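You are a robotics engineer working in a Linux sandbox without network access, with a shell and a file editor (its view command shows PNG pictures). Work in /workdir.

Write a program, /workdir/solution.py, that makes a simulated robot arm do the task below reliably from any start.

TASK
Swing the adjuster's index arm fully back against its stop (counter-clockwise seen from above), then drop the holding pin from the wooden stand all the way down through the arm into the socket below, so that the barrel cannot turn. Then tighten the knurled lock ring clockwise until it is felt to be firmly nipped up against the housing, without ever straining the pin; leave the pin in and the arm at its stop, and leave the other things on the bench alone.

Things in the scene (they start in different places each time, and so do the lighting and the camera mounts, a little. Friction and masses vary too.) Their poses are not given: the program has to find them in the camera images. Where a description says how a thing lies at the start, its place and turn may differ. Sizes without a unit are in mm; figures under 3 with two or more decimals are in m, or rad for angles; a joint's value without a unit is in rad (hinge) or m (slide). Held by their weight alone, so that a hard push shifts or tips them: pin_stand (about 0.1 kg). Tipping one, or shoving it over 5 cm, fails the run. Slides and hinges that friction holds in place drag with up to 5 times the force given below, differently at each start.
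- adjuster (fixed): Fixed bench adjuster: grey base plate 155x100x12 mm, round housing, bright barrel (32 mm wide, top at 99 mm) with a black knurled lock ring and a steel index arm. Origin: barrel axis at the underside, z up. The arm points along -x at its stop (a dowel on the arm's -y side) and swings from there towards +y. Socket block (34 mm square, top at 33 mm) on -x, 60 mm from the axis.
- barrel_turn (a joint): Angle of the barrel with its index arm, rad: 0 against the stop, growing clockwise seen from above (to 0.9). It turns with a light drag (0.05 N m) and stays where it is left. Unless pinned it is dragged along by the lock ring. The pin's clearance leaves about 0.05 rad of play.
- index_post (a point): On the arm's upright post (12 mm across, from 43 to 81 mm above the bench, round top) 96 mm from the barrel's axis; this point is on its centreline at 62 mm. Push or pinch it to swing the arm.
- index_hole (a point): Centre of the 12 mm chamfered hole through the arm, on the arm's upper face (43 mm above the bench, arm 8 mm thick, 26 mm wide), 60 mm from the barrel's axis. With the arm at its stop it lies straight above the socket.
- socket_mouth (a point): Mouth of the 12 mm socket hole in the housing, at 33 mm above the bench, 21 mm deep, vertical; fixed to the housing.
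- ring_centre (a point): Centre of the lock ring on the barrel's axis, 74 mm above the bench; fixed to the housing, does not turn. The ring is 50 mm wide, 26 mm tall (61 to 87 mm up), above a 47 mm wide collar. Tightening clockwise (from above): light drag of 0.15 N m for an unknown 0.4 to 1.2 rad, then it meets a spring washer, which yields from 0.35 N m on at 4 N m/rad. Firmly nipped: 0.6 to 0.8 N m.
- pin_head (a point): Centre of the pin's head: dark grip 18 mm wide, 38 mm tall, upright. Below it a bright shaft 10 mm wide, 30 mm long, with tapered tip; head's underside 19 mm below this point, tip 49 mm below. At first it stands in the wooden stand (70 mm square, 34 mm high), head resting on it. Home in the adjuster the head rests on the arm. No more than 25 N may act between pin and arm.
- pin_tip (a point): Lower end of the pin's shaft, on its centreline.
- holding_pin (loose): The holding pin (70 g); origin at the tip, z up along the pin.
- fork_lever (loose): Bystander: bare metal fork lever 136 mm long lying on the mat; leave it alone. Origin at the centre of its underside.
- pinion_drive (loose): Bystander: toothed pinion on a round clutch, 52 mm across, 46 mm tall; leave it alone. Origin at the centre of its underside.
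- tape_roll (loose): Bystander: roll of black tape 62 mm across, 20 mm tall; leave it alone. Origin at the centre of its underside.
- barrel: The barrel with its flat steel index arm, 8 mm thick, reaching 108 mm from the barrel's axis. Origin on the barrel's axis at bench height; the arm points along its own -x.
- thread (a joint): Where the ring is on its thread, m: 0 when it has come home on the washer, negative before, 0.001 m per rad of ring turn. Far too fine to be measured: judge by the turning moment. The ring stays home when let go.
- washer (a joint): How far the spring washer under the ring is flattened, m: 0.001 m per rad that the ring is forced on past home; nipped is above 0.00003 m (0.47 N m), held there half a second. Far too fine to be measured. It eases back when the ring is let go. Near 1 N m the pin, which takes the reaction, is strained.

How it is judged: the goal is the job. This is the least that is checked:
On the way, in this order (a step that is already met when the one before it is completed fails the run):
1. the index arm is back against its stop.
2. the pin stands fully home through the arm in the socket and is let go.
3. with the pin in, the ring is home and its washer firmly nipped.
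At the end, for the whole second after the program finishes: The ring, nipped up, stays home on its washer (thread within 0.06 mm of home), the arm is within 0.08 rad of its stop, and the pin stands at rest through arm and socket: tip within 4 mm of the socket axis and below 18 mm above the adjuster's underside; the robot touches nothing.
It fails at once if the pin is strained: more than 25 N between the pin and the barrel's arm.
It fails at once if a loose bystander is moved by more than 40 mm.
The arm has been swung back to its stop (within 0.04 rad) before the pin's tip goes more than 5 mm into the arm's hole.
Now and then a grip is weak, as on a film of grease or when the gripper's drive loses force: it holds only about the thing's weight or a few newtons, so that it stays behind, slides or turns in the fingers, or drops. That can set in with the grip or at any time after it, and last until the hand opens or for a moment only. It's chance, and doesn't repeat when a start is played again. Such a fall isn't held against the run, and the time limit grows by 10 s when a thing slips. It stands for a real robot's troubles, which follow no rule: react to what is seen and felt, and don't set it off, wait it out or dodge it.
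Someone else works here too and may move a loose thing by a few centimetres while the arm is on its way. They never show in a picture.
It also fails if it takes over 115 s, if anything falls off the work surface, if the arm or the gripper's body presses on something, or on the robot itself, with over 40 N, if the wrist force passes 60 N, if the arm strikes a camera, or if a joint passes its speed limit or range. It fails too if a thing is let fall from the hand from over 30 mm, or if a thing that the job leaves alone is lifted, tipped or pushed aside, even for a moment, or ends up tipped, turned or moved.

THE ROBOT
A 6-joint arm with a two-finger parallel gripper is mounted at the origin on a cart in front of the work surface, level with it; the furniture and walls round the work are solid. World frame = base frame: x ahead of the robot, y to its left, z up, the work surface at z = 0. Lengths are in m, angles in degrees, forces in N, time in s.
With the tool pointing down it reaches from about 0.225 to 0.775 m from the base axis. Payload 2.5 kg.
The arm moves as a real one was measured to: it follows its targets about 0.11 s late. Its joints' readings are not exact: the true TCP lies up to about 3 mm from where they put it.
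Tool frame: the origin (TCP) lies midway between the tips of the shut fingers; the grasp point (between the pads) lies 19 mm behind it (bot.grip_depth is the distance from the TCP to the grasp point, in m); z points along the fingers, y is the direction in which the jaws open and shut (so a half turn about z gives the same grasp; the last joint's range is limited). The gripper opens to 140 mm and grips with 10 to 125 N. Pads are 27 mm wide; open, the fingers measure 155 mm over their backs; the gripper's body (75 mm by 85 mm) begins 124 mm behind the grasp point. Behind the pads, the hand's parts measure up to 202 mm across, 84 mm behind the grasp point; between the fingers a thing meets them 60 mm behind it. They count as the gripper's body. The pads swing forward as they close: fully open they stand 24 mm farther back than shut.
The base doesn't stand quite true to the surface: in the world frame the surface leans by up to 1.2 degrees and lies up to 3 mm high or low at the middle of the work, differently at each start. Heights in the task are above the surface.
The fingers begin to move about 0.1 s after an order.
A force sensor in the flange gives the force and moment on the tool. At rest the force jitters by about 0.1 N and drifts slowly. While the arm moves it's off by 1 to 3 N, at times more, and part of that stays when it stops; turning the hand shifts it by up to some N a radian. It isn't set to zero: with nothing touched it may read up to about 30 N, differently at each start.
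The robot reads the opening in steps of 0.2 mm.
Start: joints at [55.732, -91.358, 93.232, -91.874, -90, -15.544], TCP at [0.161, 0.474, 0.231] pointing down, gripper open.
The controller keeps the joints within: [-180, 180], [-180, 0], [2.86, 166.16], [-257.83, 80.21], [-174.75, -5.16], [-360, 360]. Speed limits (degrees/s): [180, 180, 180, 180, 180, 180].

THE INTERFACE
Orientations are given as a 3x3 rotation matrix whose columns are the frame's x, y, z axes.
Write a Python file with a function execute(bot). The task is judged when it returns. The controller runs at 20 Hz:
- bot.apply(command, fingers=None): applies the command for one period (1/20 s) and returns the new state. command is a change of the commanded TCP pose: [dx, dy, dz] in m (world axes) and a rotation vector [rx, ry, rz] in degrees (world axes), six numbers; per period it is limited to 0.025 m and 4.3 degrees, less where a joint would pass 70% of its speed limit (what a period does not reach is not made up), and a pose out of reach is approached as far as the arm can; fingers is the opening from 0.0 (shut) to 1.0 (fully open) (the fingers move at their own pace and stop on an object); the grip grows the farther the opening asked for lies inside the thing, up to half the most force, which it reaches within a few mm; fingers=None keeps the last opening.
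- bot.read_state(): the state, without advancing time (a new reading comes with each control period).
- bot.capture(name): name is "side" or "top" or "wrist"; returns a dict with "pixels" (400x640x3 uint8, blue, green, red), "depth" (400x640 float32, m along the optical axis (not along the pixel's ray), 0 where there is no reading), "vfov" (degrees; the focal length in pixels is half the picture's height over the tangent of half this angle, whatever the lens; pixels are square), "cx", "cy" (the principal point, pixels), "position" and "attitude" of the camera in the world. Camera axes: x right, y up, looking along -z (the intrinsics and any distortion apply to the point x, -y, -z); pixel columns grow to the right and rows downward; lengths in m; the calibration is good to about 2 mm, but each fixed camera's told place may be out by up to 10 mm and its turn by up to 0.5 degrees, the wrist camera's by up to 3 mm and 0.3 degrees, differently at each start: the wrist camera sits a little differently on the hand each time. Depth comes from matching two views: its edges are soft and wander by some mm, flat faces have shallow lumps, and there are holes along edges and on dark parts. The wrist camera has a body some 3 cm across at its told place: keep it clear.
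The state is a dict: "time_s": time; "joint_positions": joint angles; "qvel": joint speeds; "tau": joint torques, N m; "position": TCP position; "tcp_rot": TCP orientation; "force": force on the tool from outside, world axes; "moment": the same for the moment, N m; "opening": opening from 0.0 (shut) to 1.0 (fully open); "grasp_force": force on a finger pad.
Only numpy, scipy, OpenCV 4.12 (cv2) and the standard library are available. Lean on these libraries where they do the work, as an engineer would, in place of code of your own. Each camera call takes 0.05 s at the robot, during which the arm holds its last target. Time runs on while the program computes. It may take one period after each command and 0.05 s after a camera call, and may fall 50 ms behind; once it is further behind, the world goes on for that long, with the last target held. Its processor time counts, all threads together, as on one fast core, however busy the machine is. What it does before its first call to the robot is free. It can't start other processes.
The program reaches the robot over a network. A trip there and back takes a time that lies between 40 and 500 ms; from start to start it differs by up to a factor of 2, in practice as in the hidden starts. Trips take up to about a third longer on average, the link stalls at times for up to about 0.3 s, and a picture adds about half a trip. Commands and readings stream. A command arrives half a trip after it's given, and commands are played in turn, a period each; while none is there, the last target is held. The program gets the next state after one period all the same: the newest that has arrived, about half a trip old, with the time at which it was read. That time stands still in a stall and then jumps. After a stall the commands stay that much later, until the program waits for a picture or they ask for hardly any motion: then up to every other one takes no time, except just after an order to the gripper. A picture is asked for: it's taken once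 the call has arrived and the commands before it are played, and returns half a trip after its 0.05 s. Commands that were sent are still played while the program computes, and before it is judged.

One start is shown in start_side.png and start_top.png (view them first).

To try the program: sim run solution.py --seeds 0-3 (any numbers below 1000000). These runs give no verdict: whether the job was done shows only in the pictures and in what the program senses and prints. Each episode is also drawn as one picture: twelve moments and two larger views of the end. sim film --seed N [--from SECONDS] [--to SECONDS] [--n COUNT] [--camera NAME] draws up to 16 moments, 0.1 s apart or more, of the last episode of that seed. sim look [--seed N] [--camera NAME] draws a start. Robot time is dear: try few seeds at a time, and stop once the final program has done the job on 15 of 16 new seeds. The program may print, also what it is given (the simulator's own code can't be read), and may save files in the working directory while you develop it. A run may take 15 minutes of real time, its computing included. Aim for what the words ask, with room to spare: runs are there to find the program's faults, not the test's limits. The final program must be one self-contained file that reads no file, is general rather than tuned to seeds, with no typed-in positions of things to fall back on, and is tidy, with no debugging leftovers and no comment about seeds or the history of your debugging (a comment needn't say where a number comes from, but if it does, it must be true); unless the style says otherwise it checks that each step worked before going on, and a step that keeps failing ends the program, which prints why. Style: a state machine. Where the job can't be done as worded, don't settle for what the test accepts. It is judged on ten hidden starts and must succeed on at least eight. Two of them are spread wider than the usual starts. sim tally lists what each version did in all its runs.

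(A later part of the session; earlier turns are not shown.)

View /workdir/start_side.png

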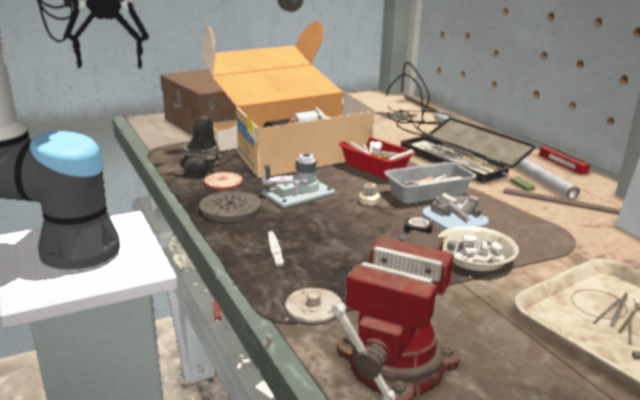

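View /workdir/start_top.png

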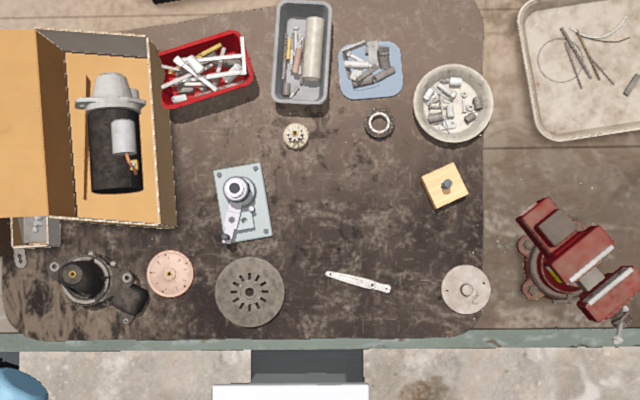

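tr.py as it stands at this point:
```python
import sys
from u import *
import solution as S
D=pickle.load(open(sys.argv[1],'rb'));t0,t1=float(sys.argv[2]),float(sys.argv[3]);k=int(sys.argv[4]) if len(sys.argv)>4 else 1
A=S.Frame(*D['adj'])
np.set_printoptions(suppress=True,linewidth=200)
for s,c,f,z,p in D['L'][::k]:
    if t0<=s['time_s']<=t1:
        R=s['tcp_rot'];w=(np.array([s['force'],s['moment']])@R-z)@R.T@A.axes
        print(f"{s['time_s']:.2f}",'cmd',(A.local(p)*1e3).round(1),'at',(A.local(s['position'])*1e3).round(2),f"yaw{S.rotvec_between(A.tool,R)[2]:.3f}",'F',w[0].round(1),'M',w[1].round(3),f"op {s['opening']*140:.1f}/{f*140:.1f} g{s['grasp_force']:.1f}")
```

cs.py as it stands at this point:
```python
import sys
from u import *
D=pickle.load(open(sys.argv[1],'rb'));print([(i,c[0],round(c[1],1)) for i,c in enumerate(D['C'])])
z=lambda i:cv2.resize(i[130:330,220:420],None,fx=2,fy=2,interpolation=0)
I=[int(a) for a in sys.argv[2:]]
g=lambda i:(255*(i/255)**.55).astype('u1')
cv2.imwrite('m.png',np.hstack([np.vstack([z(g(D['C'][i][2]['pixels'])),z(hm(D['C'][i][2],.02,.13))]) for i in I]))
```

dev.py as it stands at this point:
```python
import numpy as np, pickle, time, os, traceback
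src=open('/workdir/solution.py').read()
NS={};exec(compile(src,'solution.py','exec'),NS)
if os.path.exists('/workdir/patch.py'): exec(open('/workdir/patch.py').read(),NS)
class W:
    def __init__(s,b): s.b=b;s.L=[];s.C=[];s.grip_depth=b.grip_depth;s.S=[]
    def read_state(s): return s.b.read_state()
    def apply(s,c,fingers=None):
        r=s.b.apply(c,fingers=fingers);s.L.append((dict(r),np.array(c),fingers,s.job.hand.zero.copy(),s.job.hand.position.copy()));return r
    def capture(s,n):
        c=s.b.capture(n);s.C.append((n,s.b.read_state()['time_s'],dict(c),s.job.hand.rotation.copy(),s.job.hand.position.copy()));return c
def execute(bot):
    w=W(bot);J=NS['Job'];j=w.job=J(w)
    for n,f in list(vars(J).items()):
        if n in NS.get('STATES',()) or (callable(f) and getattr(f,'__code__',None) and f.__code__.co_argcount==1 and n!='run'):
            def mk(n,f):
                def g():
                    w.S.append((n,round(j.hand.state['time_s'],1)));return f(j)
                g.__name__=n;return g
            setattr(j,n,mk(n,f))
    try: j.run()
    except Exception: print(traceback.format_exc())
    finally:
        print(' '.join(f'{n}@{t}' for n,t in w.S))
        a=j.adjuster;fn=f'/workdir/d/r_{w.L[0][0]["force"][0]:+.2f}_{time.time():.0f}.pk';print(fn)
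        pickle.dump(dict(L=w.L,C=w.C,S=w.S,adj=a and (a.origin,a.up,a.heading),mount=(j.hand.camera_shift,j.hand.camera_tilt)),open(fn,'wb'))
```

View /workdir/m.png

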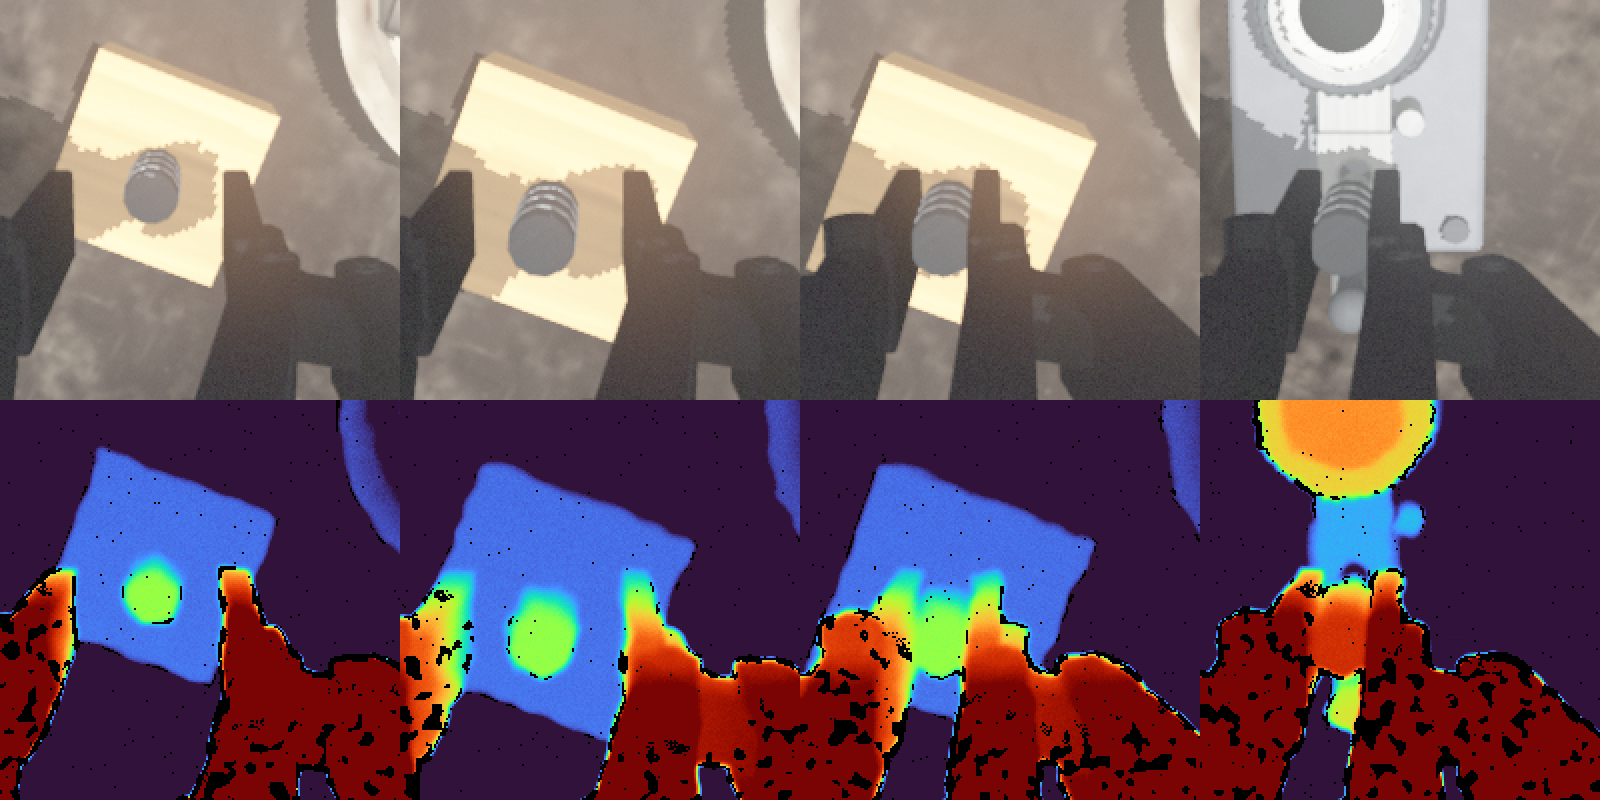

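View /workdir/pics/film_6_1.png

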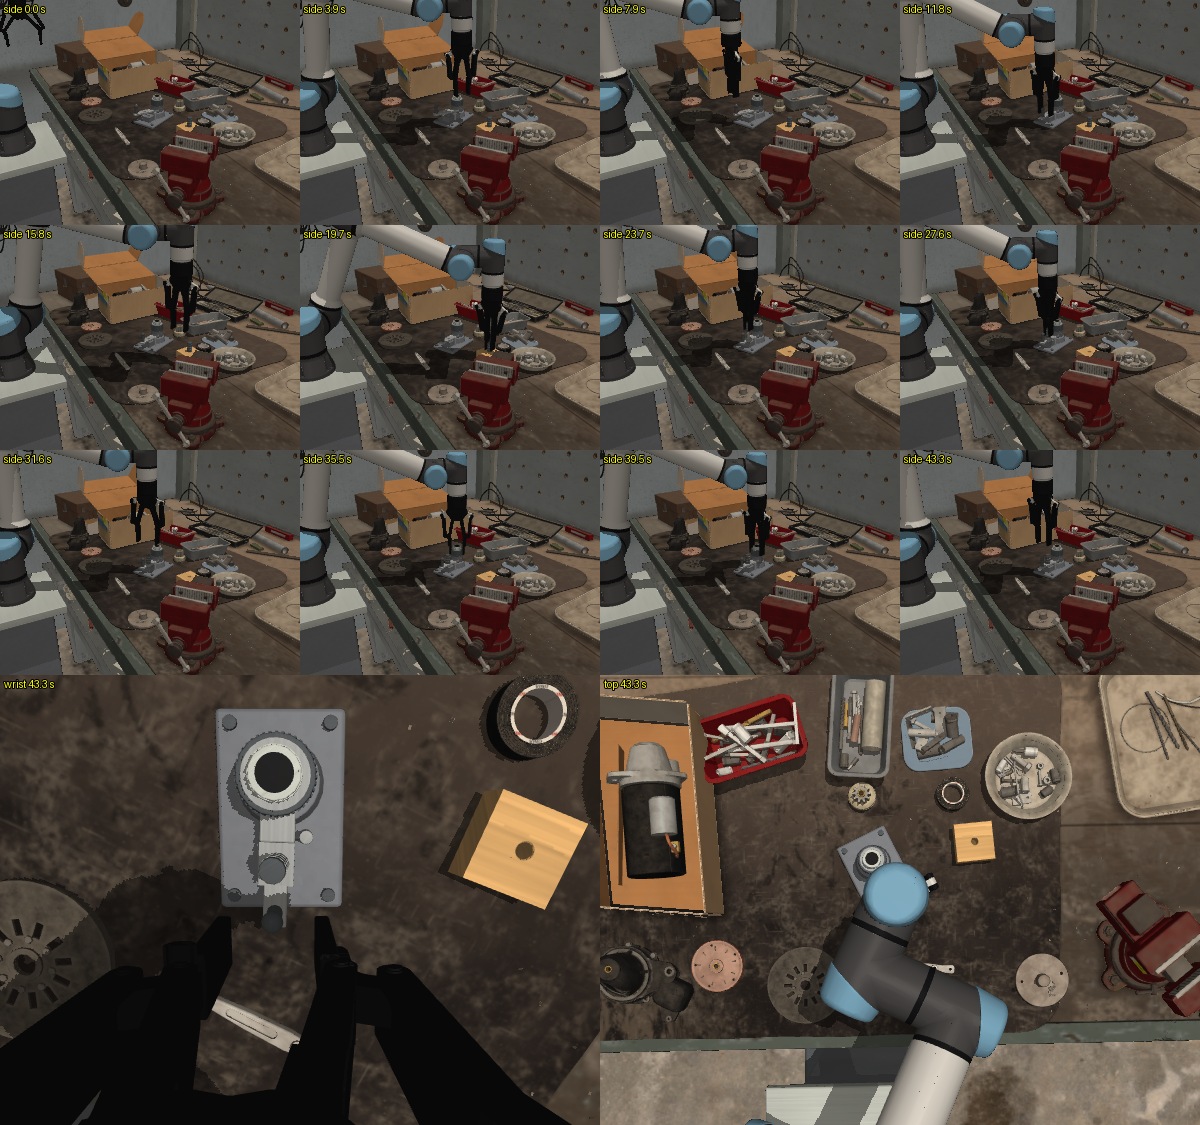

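```bash
cd /workdir; f=$(ls d/r_+5.02*); python3 tr.py $f 31.5 34.6 3;python3 tr.py $f 39.5 46 8; python3 cs.py $f 7 8 9 10
cat > patch.py <<'E'
def pick_pin(self):
    hand=self.hand
    hand.move(self.pin.world(0.0, 0.0, 0.088), self.pin.tool)
    for ask in (0.0175,0.017,0.0165,0.016):
        hand.move(self.pin.world(0.0, 0.0, STAND_TOP + .012));hand.wait(.3);hand.tare()
        hand.set_jaws(ask);hand.wait(.5);g=hand.state['grasp_force'];op=hand.opening
        F=[]
        for i in range(30):
            hand.step(hand.position-Z*.00012);F.append(hand.force[2])
            if F[-1]>30:break
        hand.wait(.3);print(ask,g,op,np.round(F[::3],1),hand.force.round(1),(hand.state['position']-hand.position).round(4))
        hand.set_jaws(.03)
Job.pick_pin=pick_pin
Job.swing_arm=lambda s:s.find_pin
E
sim run dev.py --seeds 2-3 | grep -v DBG; rm patch.py
```

View /workdir/m.png

```text
31.62 cmd [-60.  -0.  57.] at [-60.06   0.02  58.54] yaw0.000 F [-0.2  0.2  0.1] M [ 0.079 -0.007  0.002] op 17.3/14.0 g12.1
31.78 cmd [-60.    0.   56.3] at [-60.07   0.02  57.61] yaw0.000 F [ 0.2  0.5 -0.3] M [ 0.097 -0.009  0.009] op 17.3/14.0 g12.1
31.82 cmd [-60.    0.   55.4] at [-60.06   0.02  57.42] yaw0.000 F [0.4 0.4 0.2] M [ 0.096 -0.006  0.007] op 17.3/14.0 g12.1
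32.09 cmd [-60.    0.   55.4] at [-60.09   0.04  55.99] yaw0.000 F [ 0.5  0.6 -0.5] M [ 0.122 -0.007  0.001] op 17.3/14.0 g12.1
32.23 cmd [-60.    0.   53.9] at [-60.06   0.02  55.59] yaw-0.000 F [ 0.2  0.6 -0.4] M [ 0.104 -0.008  0.005] op 17.3/14.0 g12.1
32.38 cmd [-60.    0.   53.4] at [-60.05   0.03  54.74] yaw-0.000 F [ 0.1  0.7 -0.3] M [ 0.122 -0.011  0.001] op 17.3/14.0 g12.1
32.54 cmd [-60.    0.   52.3] at [-60.08   0.03  53.73] yaw0.000 F [-0.1  0.4 -0.4] M [ 0.1   -0.009  0.003] op 17.3/14.0 g12.1
32.69 cmd [-60.    0.   51.5] at [-60.06   0.03  52.98] yaw0.000 F [-0.2 -0.2  0.1] M [ 0.107 -0.01  -0.004] op 17.3/14.0 g12.1
32.83 cmd [-60.    0.   50.6] at [-60.07   0.03  52.08] yaw0.000 F [-0.1 -0.   0.3] M [0.111 0.009 0.007] op 17.3/14.0 g12.1
32.98 cmd [-60.    0.   49.7] at [-60.07   0.04  51.24] yaw0.000 F [-0.6 -0.   0.6] M [0.109 0.016 0.001] op 17.3/14.0 g12.1
33.14 cmd [-60.    0.   48.9] at [-60.06   0.04  50.29] yaw0.000 F [-0.2  0.6 -0.1] M [0.119 0.005 0.014] op 17.3/14.0 g12.1
33.29 cmd [-60.    0.   48.2] at [-59.94   0.04  49.56] yaw0.000 F [-0.2  0.3  2.1] M [ 0.042  0.024 -0.004] op 17.3/14.0 g12.4
33.42 cmd [-60.    0.   47.3] at [-59.91   0.03  48.85] yaw-0.000 F [0.2 0.3 2. ] M [ 0.052 -0.012  0.008] op 17.3/14.0 g12.6
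33.58 cmd [-60.  -0.  47.] at [-59.92   0.04  48.04] yaw-0.000 F [0.  0.7 1.6] M [0.05  0.007 0.006] op 17.3/14.0 g12.8
33.73 cmd [-60.  -0.  47.] at [-59.92   0.05  47.28] yaw0.000 F [-0.2  0.6  1.6] M [ 0.061 -0.007  0.003] op 17.3/14.0 g13.0
33.89 cmd [-60.  -0.  47.] at [-59.92   0.05  47.12] yaw-0.000 F [0.  0.4 1.9] M [0.043 0.017 0.005] op 17.3/14.0 g13.1
34.03 cmd [-60.  -0.  47.] at [-59.92   0.05  47.12] yaw-0.000 F [-0.5  0.3  1.7] M [0.042 0.016 0.004] op 17.3/14.0 g13.1
34.18 cmd [-60.  -0.  47.] at [-59.92   0.05  47.13] yaw0.000 F [-0.2  0.6  1.7] M [0.054 0.019 0.015] op 17.3/44.0 g12.7
34.33 cmd [-60.  -0.  47.] at [-59.92   0.05  47.12] yaw0.000 F [-0.   0.5  1.5] M [0.05  0.011 0.005] op 17.3/44.0 g12.1
34.39 cmd [-60.  -0.  47.] at [-59.92   0.05  47.11] yaw0.000 F [-0.1  0.4  1.8] M [ 0.055  0.002 -0.   ] op 17.3/44.0 g12.1
39.80 cmd [ 0.  0. 62.] at [-0.01  0.01 62.  ] yaw0.600 F [-0.2  0.1 -0.3] M [-0.    -0.006  0.003] op 62.1/42.0 g0.0
40.19 cmd [ 0.  0. 62.] at [ 0.    0.21 62.45] yaw0.600 F [-2.5  0.3  6.6] M [ 0.133  1.069 -0.002] op 47.1/42.0 g62.3
40.60 cmd [-0.  0. 62.] at [ 0.01  0.21 62.46] yaw0.600 F [-2.9  0.5  6.5] M [ 0.125  1.069 -0.007] op 47.1/42.0 g62.3
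41.00 cmd [-0.1  0.  62. ] at [-0.01  0.22 62.45] yaw0.537 F [-2.8 -0.3  6.4] M [0.113 0.992 0.159] op 47.1/42.0 g62.2
41.38 cmd [-0.1  0.  62. ] at [-0.03  0.23 62.46] yaw0.445 F [-1.8  0.3  5.8] M [0.137 0.864 0.152] op 47.1/42.0 g62.2
41.79 cmd [-0.2  0.  62. ] at [-0.06  0.23 62.45] yaw0.346 F [-2.3  0.4  6. ] M [0.16  0.791 0.159] op 47.1/42.0 g62.1
42.18 cmd [-0.2  0.  62. ] at [-0.09  0.25 62.46] yaw0.251 F [-1.4  0.9  5.4] M [0.174 0.683 0.155] op 47.1/42.0 g62.1
42.60 cmd [-0.2  0.  62. ] at [-0.1   0.26 62.46] yaw0.150 F [-1.4  0.7  5.7] M [0.17  0.625 0.15 ] op 47.1/42.0 g62.1
43.00 cmd [-0.3  0.1 62. ] at [-0.1   0.26 62.47] yaw0.052 F [-1.6  1.4  5.8] M [0.185 0.594 0.156] op 47.1/42.0 g62.1
43.38 cmd [-0.3  0.1 62. ] at [-0.12  0.29 62.48] yaw-0.039 F [-1.9  2.5  4.7] M [0.178 0.538 0.163] op 47.1/42.0 g62.1
43.78 cmd [-0.3  0.1 62. ] at [-0.13  0.31 62.47] yaw-0.133 F [-1.5  2.   5.8] M [0.151 0.476 0.157] op 47.1/42.0 g62.1
44.19 cmd [-0.3  0.2 62. ] at [-0.15  0.32 62.46] yaw-0.224 F [-0.6  2.7  4.9] M [0.123 0.414 0.156] op 47.1/42.0 g62.1
44.58 cmd [-0.4  0.2 62. ] at [-0.15  0.34 62.47] yaw-0.315 F [-1.   2.   5.4] M [0.084 0.403 0.175] op 47.1/42.0 g62.1
44.98 cmd [-0.4  0.3 62. ] at [-0.16  0.36 62.47] yaw-0.409 F [0.3 2.4 4.8] M [0.053 0.338 0.162] op 47.1/42.0 g62.1
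45.35 cmd [-0.4  0.3 62. ] at [-0.16  0.39 62.46] yaw-0.499 F [-0.6  2.1  5.2] M [0.001 0.363 0.173] op 47.1/42.0 g62.1
45.79 cmd [-0.4  0.3 62. ] at [-0.16  0.41 62.48] yaw-0.595 F [-0.4  2.5  5.7] M [-0.011  0.336  0.173] op 47.1/42.0 g62.2
[(0, 'top', 0.2), (1, 'wrist', 4.3), (2, 'wrist', 7.0), (3, 'wrist', 7.3), (4, 'wrist', 7.7), (5, 'wrist', 15.9), (6, 'wrist', 17.9), (7, 'wrist', 19.2), (8, 'wrist', 21.2), (9, 'wrist', 22.6), (10, 'wrist', 26.3), (11, 'wrist', 36.3), (12, 'wrist', 50.2)]
seed 2: ran (31.3 s, 0.17 s of it while the program computed)
  peaks (forces smoothed over 0.04 s; joint_speed as a share of its limit): {'wrist_N': 35.82, 'joint_speed': 0.44}
  printed:
    0.0175 4.440815672278404 0.017596 [ 0.1  0.2  0.9  3.9  7.2 10.1 10.2 10.4 11.1 11.2] [-0.4  2.4 11.8] [ 0.0006 -0.0004  0.0012]
    0.017 9.437514692544937 0.01743 [ 1.   0.9  1.5  1.5  6.8 12.4 16.5 20.5 21.8 24.1] [-3.1  4.3 26.4] [ 0.001  -0.0008  0.0022]
    0.0165 14.614993929862976 0.017098 [ 0.9  1.1  2.4  5.2  9.3 13.  16.8 20.3 25.5 29.6] [-6.5  6.8 35.1] [ 0.001  -0.0009  0.0027]
    0.016 11.82804062962532 0.017263999999999998 [0.8 0.6 0.9 1.5 1.4 1.5 1.5 1.7 1.7 1.7] [-0.  -0.2  2.1] [ 0.0001 -0.      0.0003]
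    survey@0.0 measure@0.0 swing_arm@8.1 find_pin@8.1 pick_pin@10.8
    /workdir/d/r_-0.13_1799221640.pk
seed 3: ran (29.23 s, 0.16 s of it while the program computed)
  peaks (forces smoothed over 0.04 s; joint_speed as a share of its limit): {'wrist_N': 39.17, 'joint_speed': 0.43}
  printed:
    0.0175 4.16794091463089 0.017596 [ 0.5  0.2  2.5  6.3 10.  10.7 10.5 10.8 10.8 10.9] [-1.9  2.7 11.8] [ 0.0005 -0.0002  0.001 ]
    0.017 8.89597088098526 0.017263999999999998 [ 0.9  0.8  3.7  6.4 10.1 13.7 18.  20.4 22.9 22.7] [-3.1  5.1 24.6] [ 0.001  -0.0006  0.0022]
    0.0165 13.799943029880524 0.017098 [ 1.4  1.6  3.9  6.7 10.6 14.3 17.5 21.4 25.4 29.7] [-6.8  7.9 34.5] [ 0.0009 -0.0008  0.0027]
    0.016 18.80122035741806 0.016766 [ 1.6  1.7  4.3  7.4 10.7 15.3 18.7 22.6 26.6 30.5] [-9.6  8.7 36.7] [ 0.0008 -0.0006  0.0027]
    survey@0.0 measure@0.0 swing_arm@7.9 find_pin@7.9 pick_pin@10.1
    /workdir/d/r_+4.19_1799221639.pk
seed 2 drawn, picture: /workdir/pics/film_8_2.png
seed 3 drawn, picture: /workdir/pics/film_8_3.png
2 run
```

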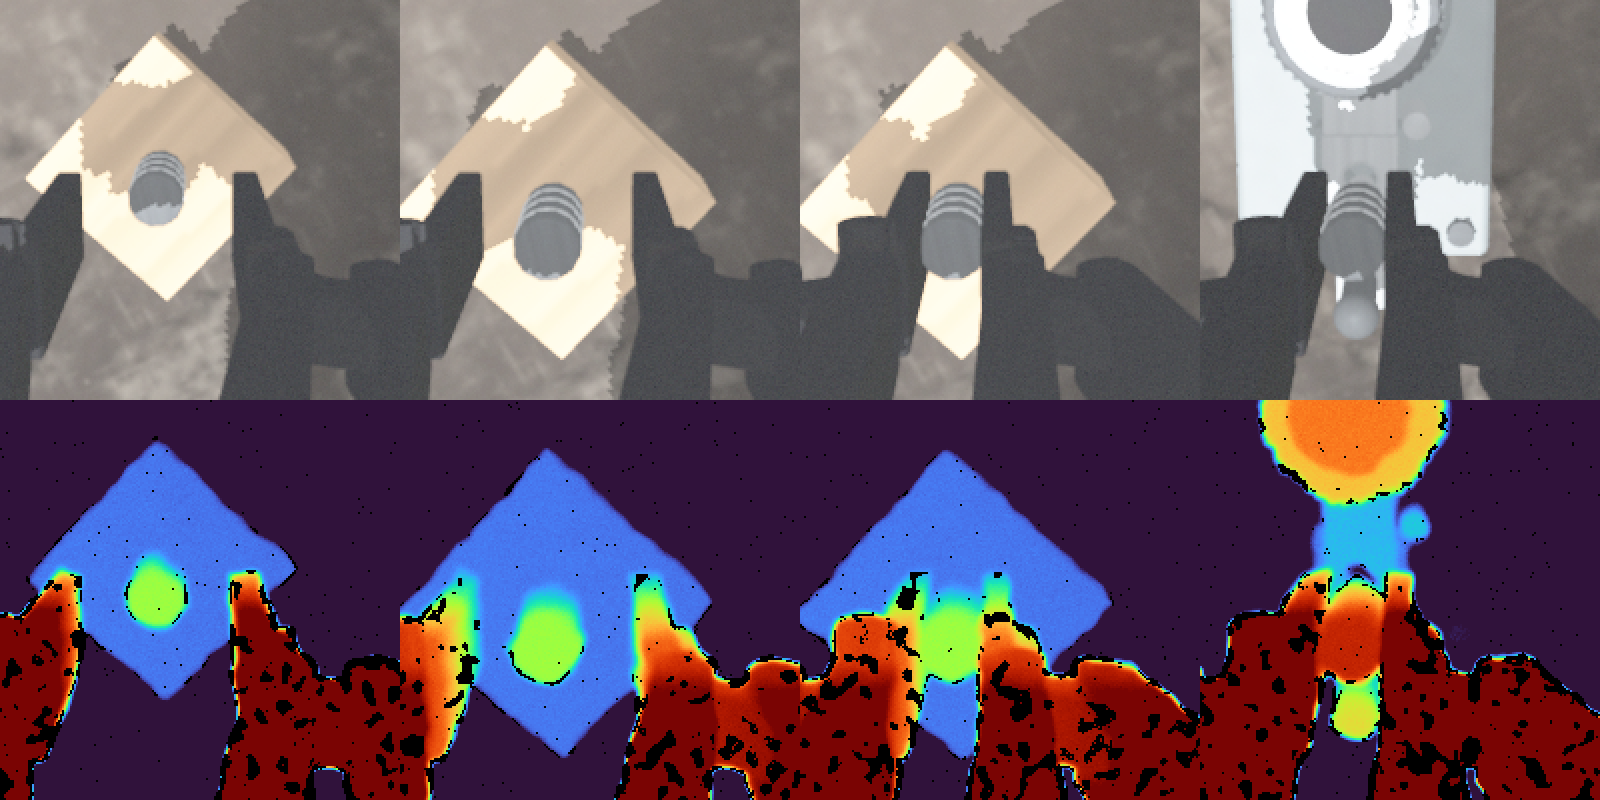

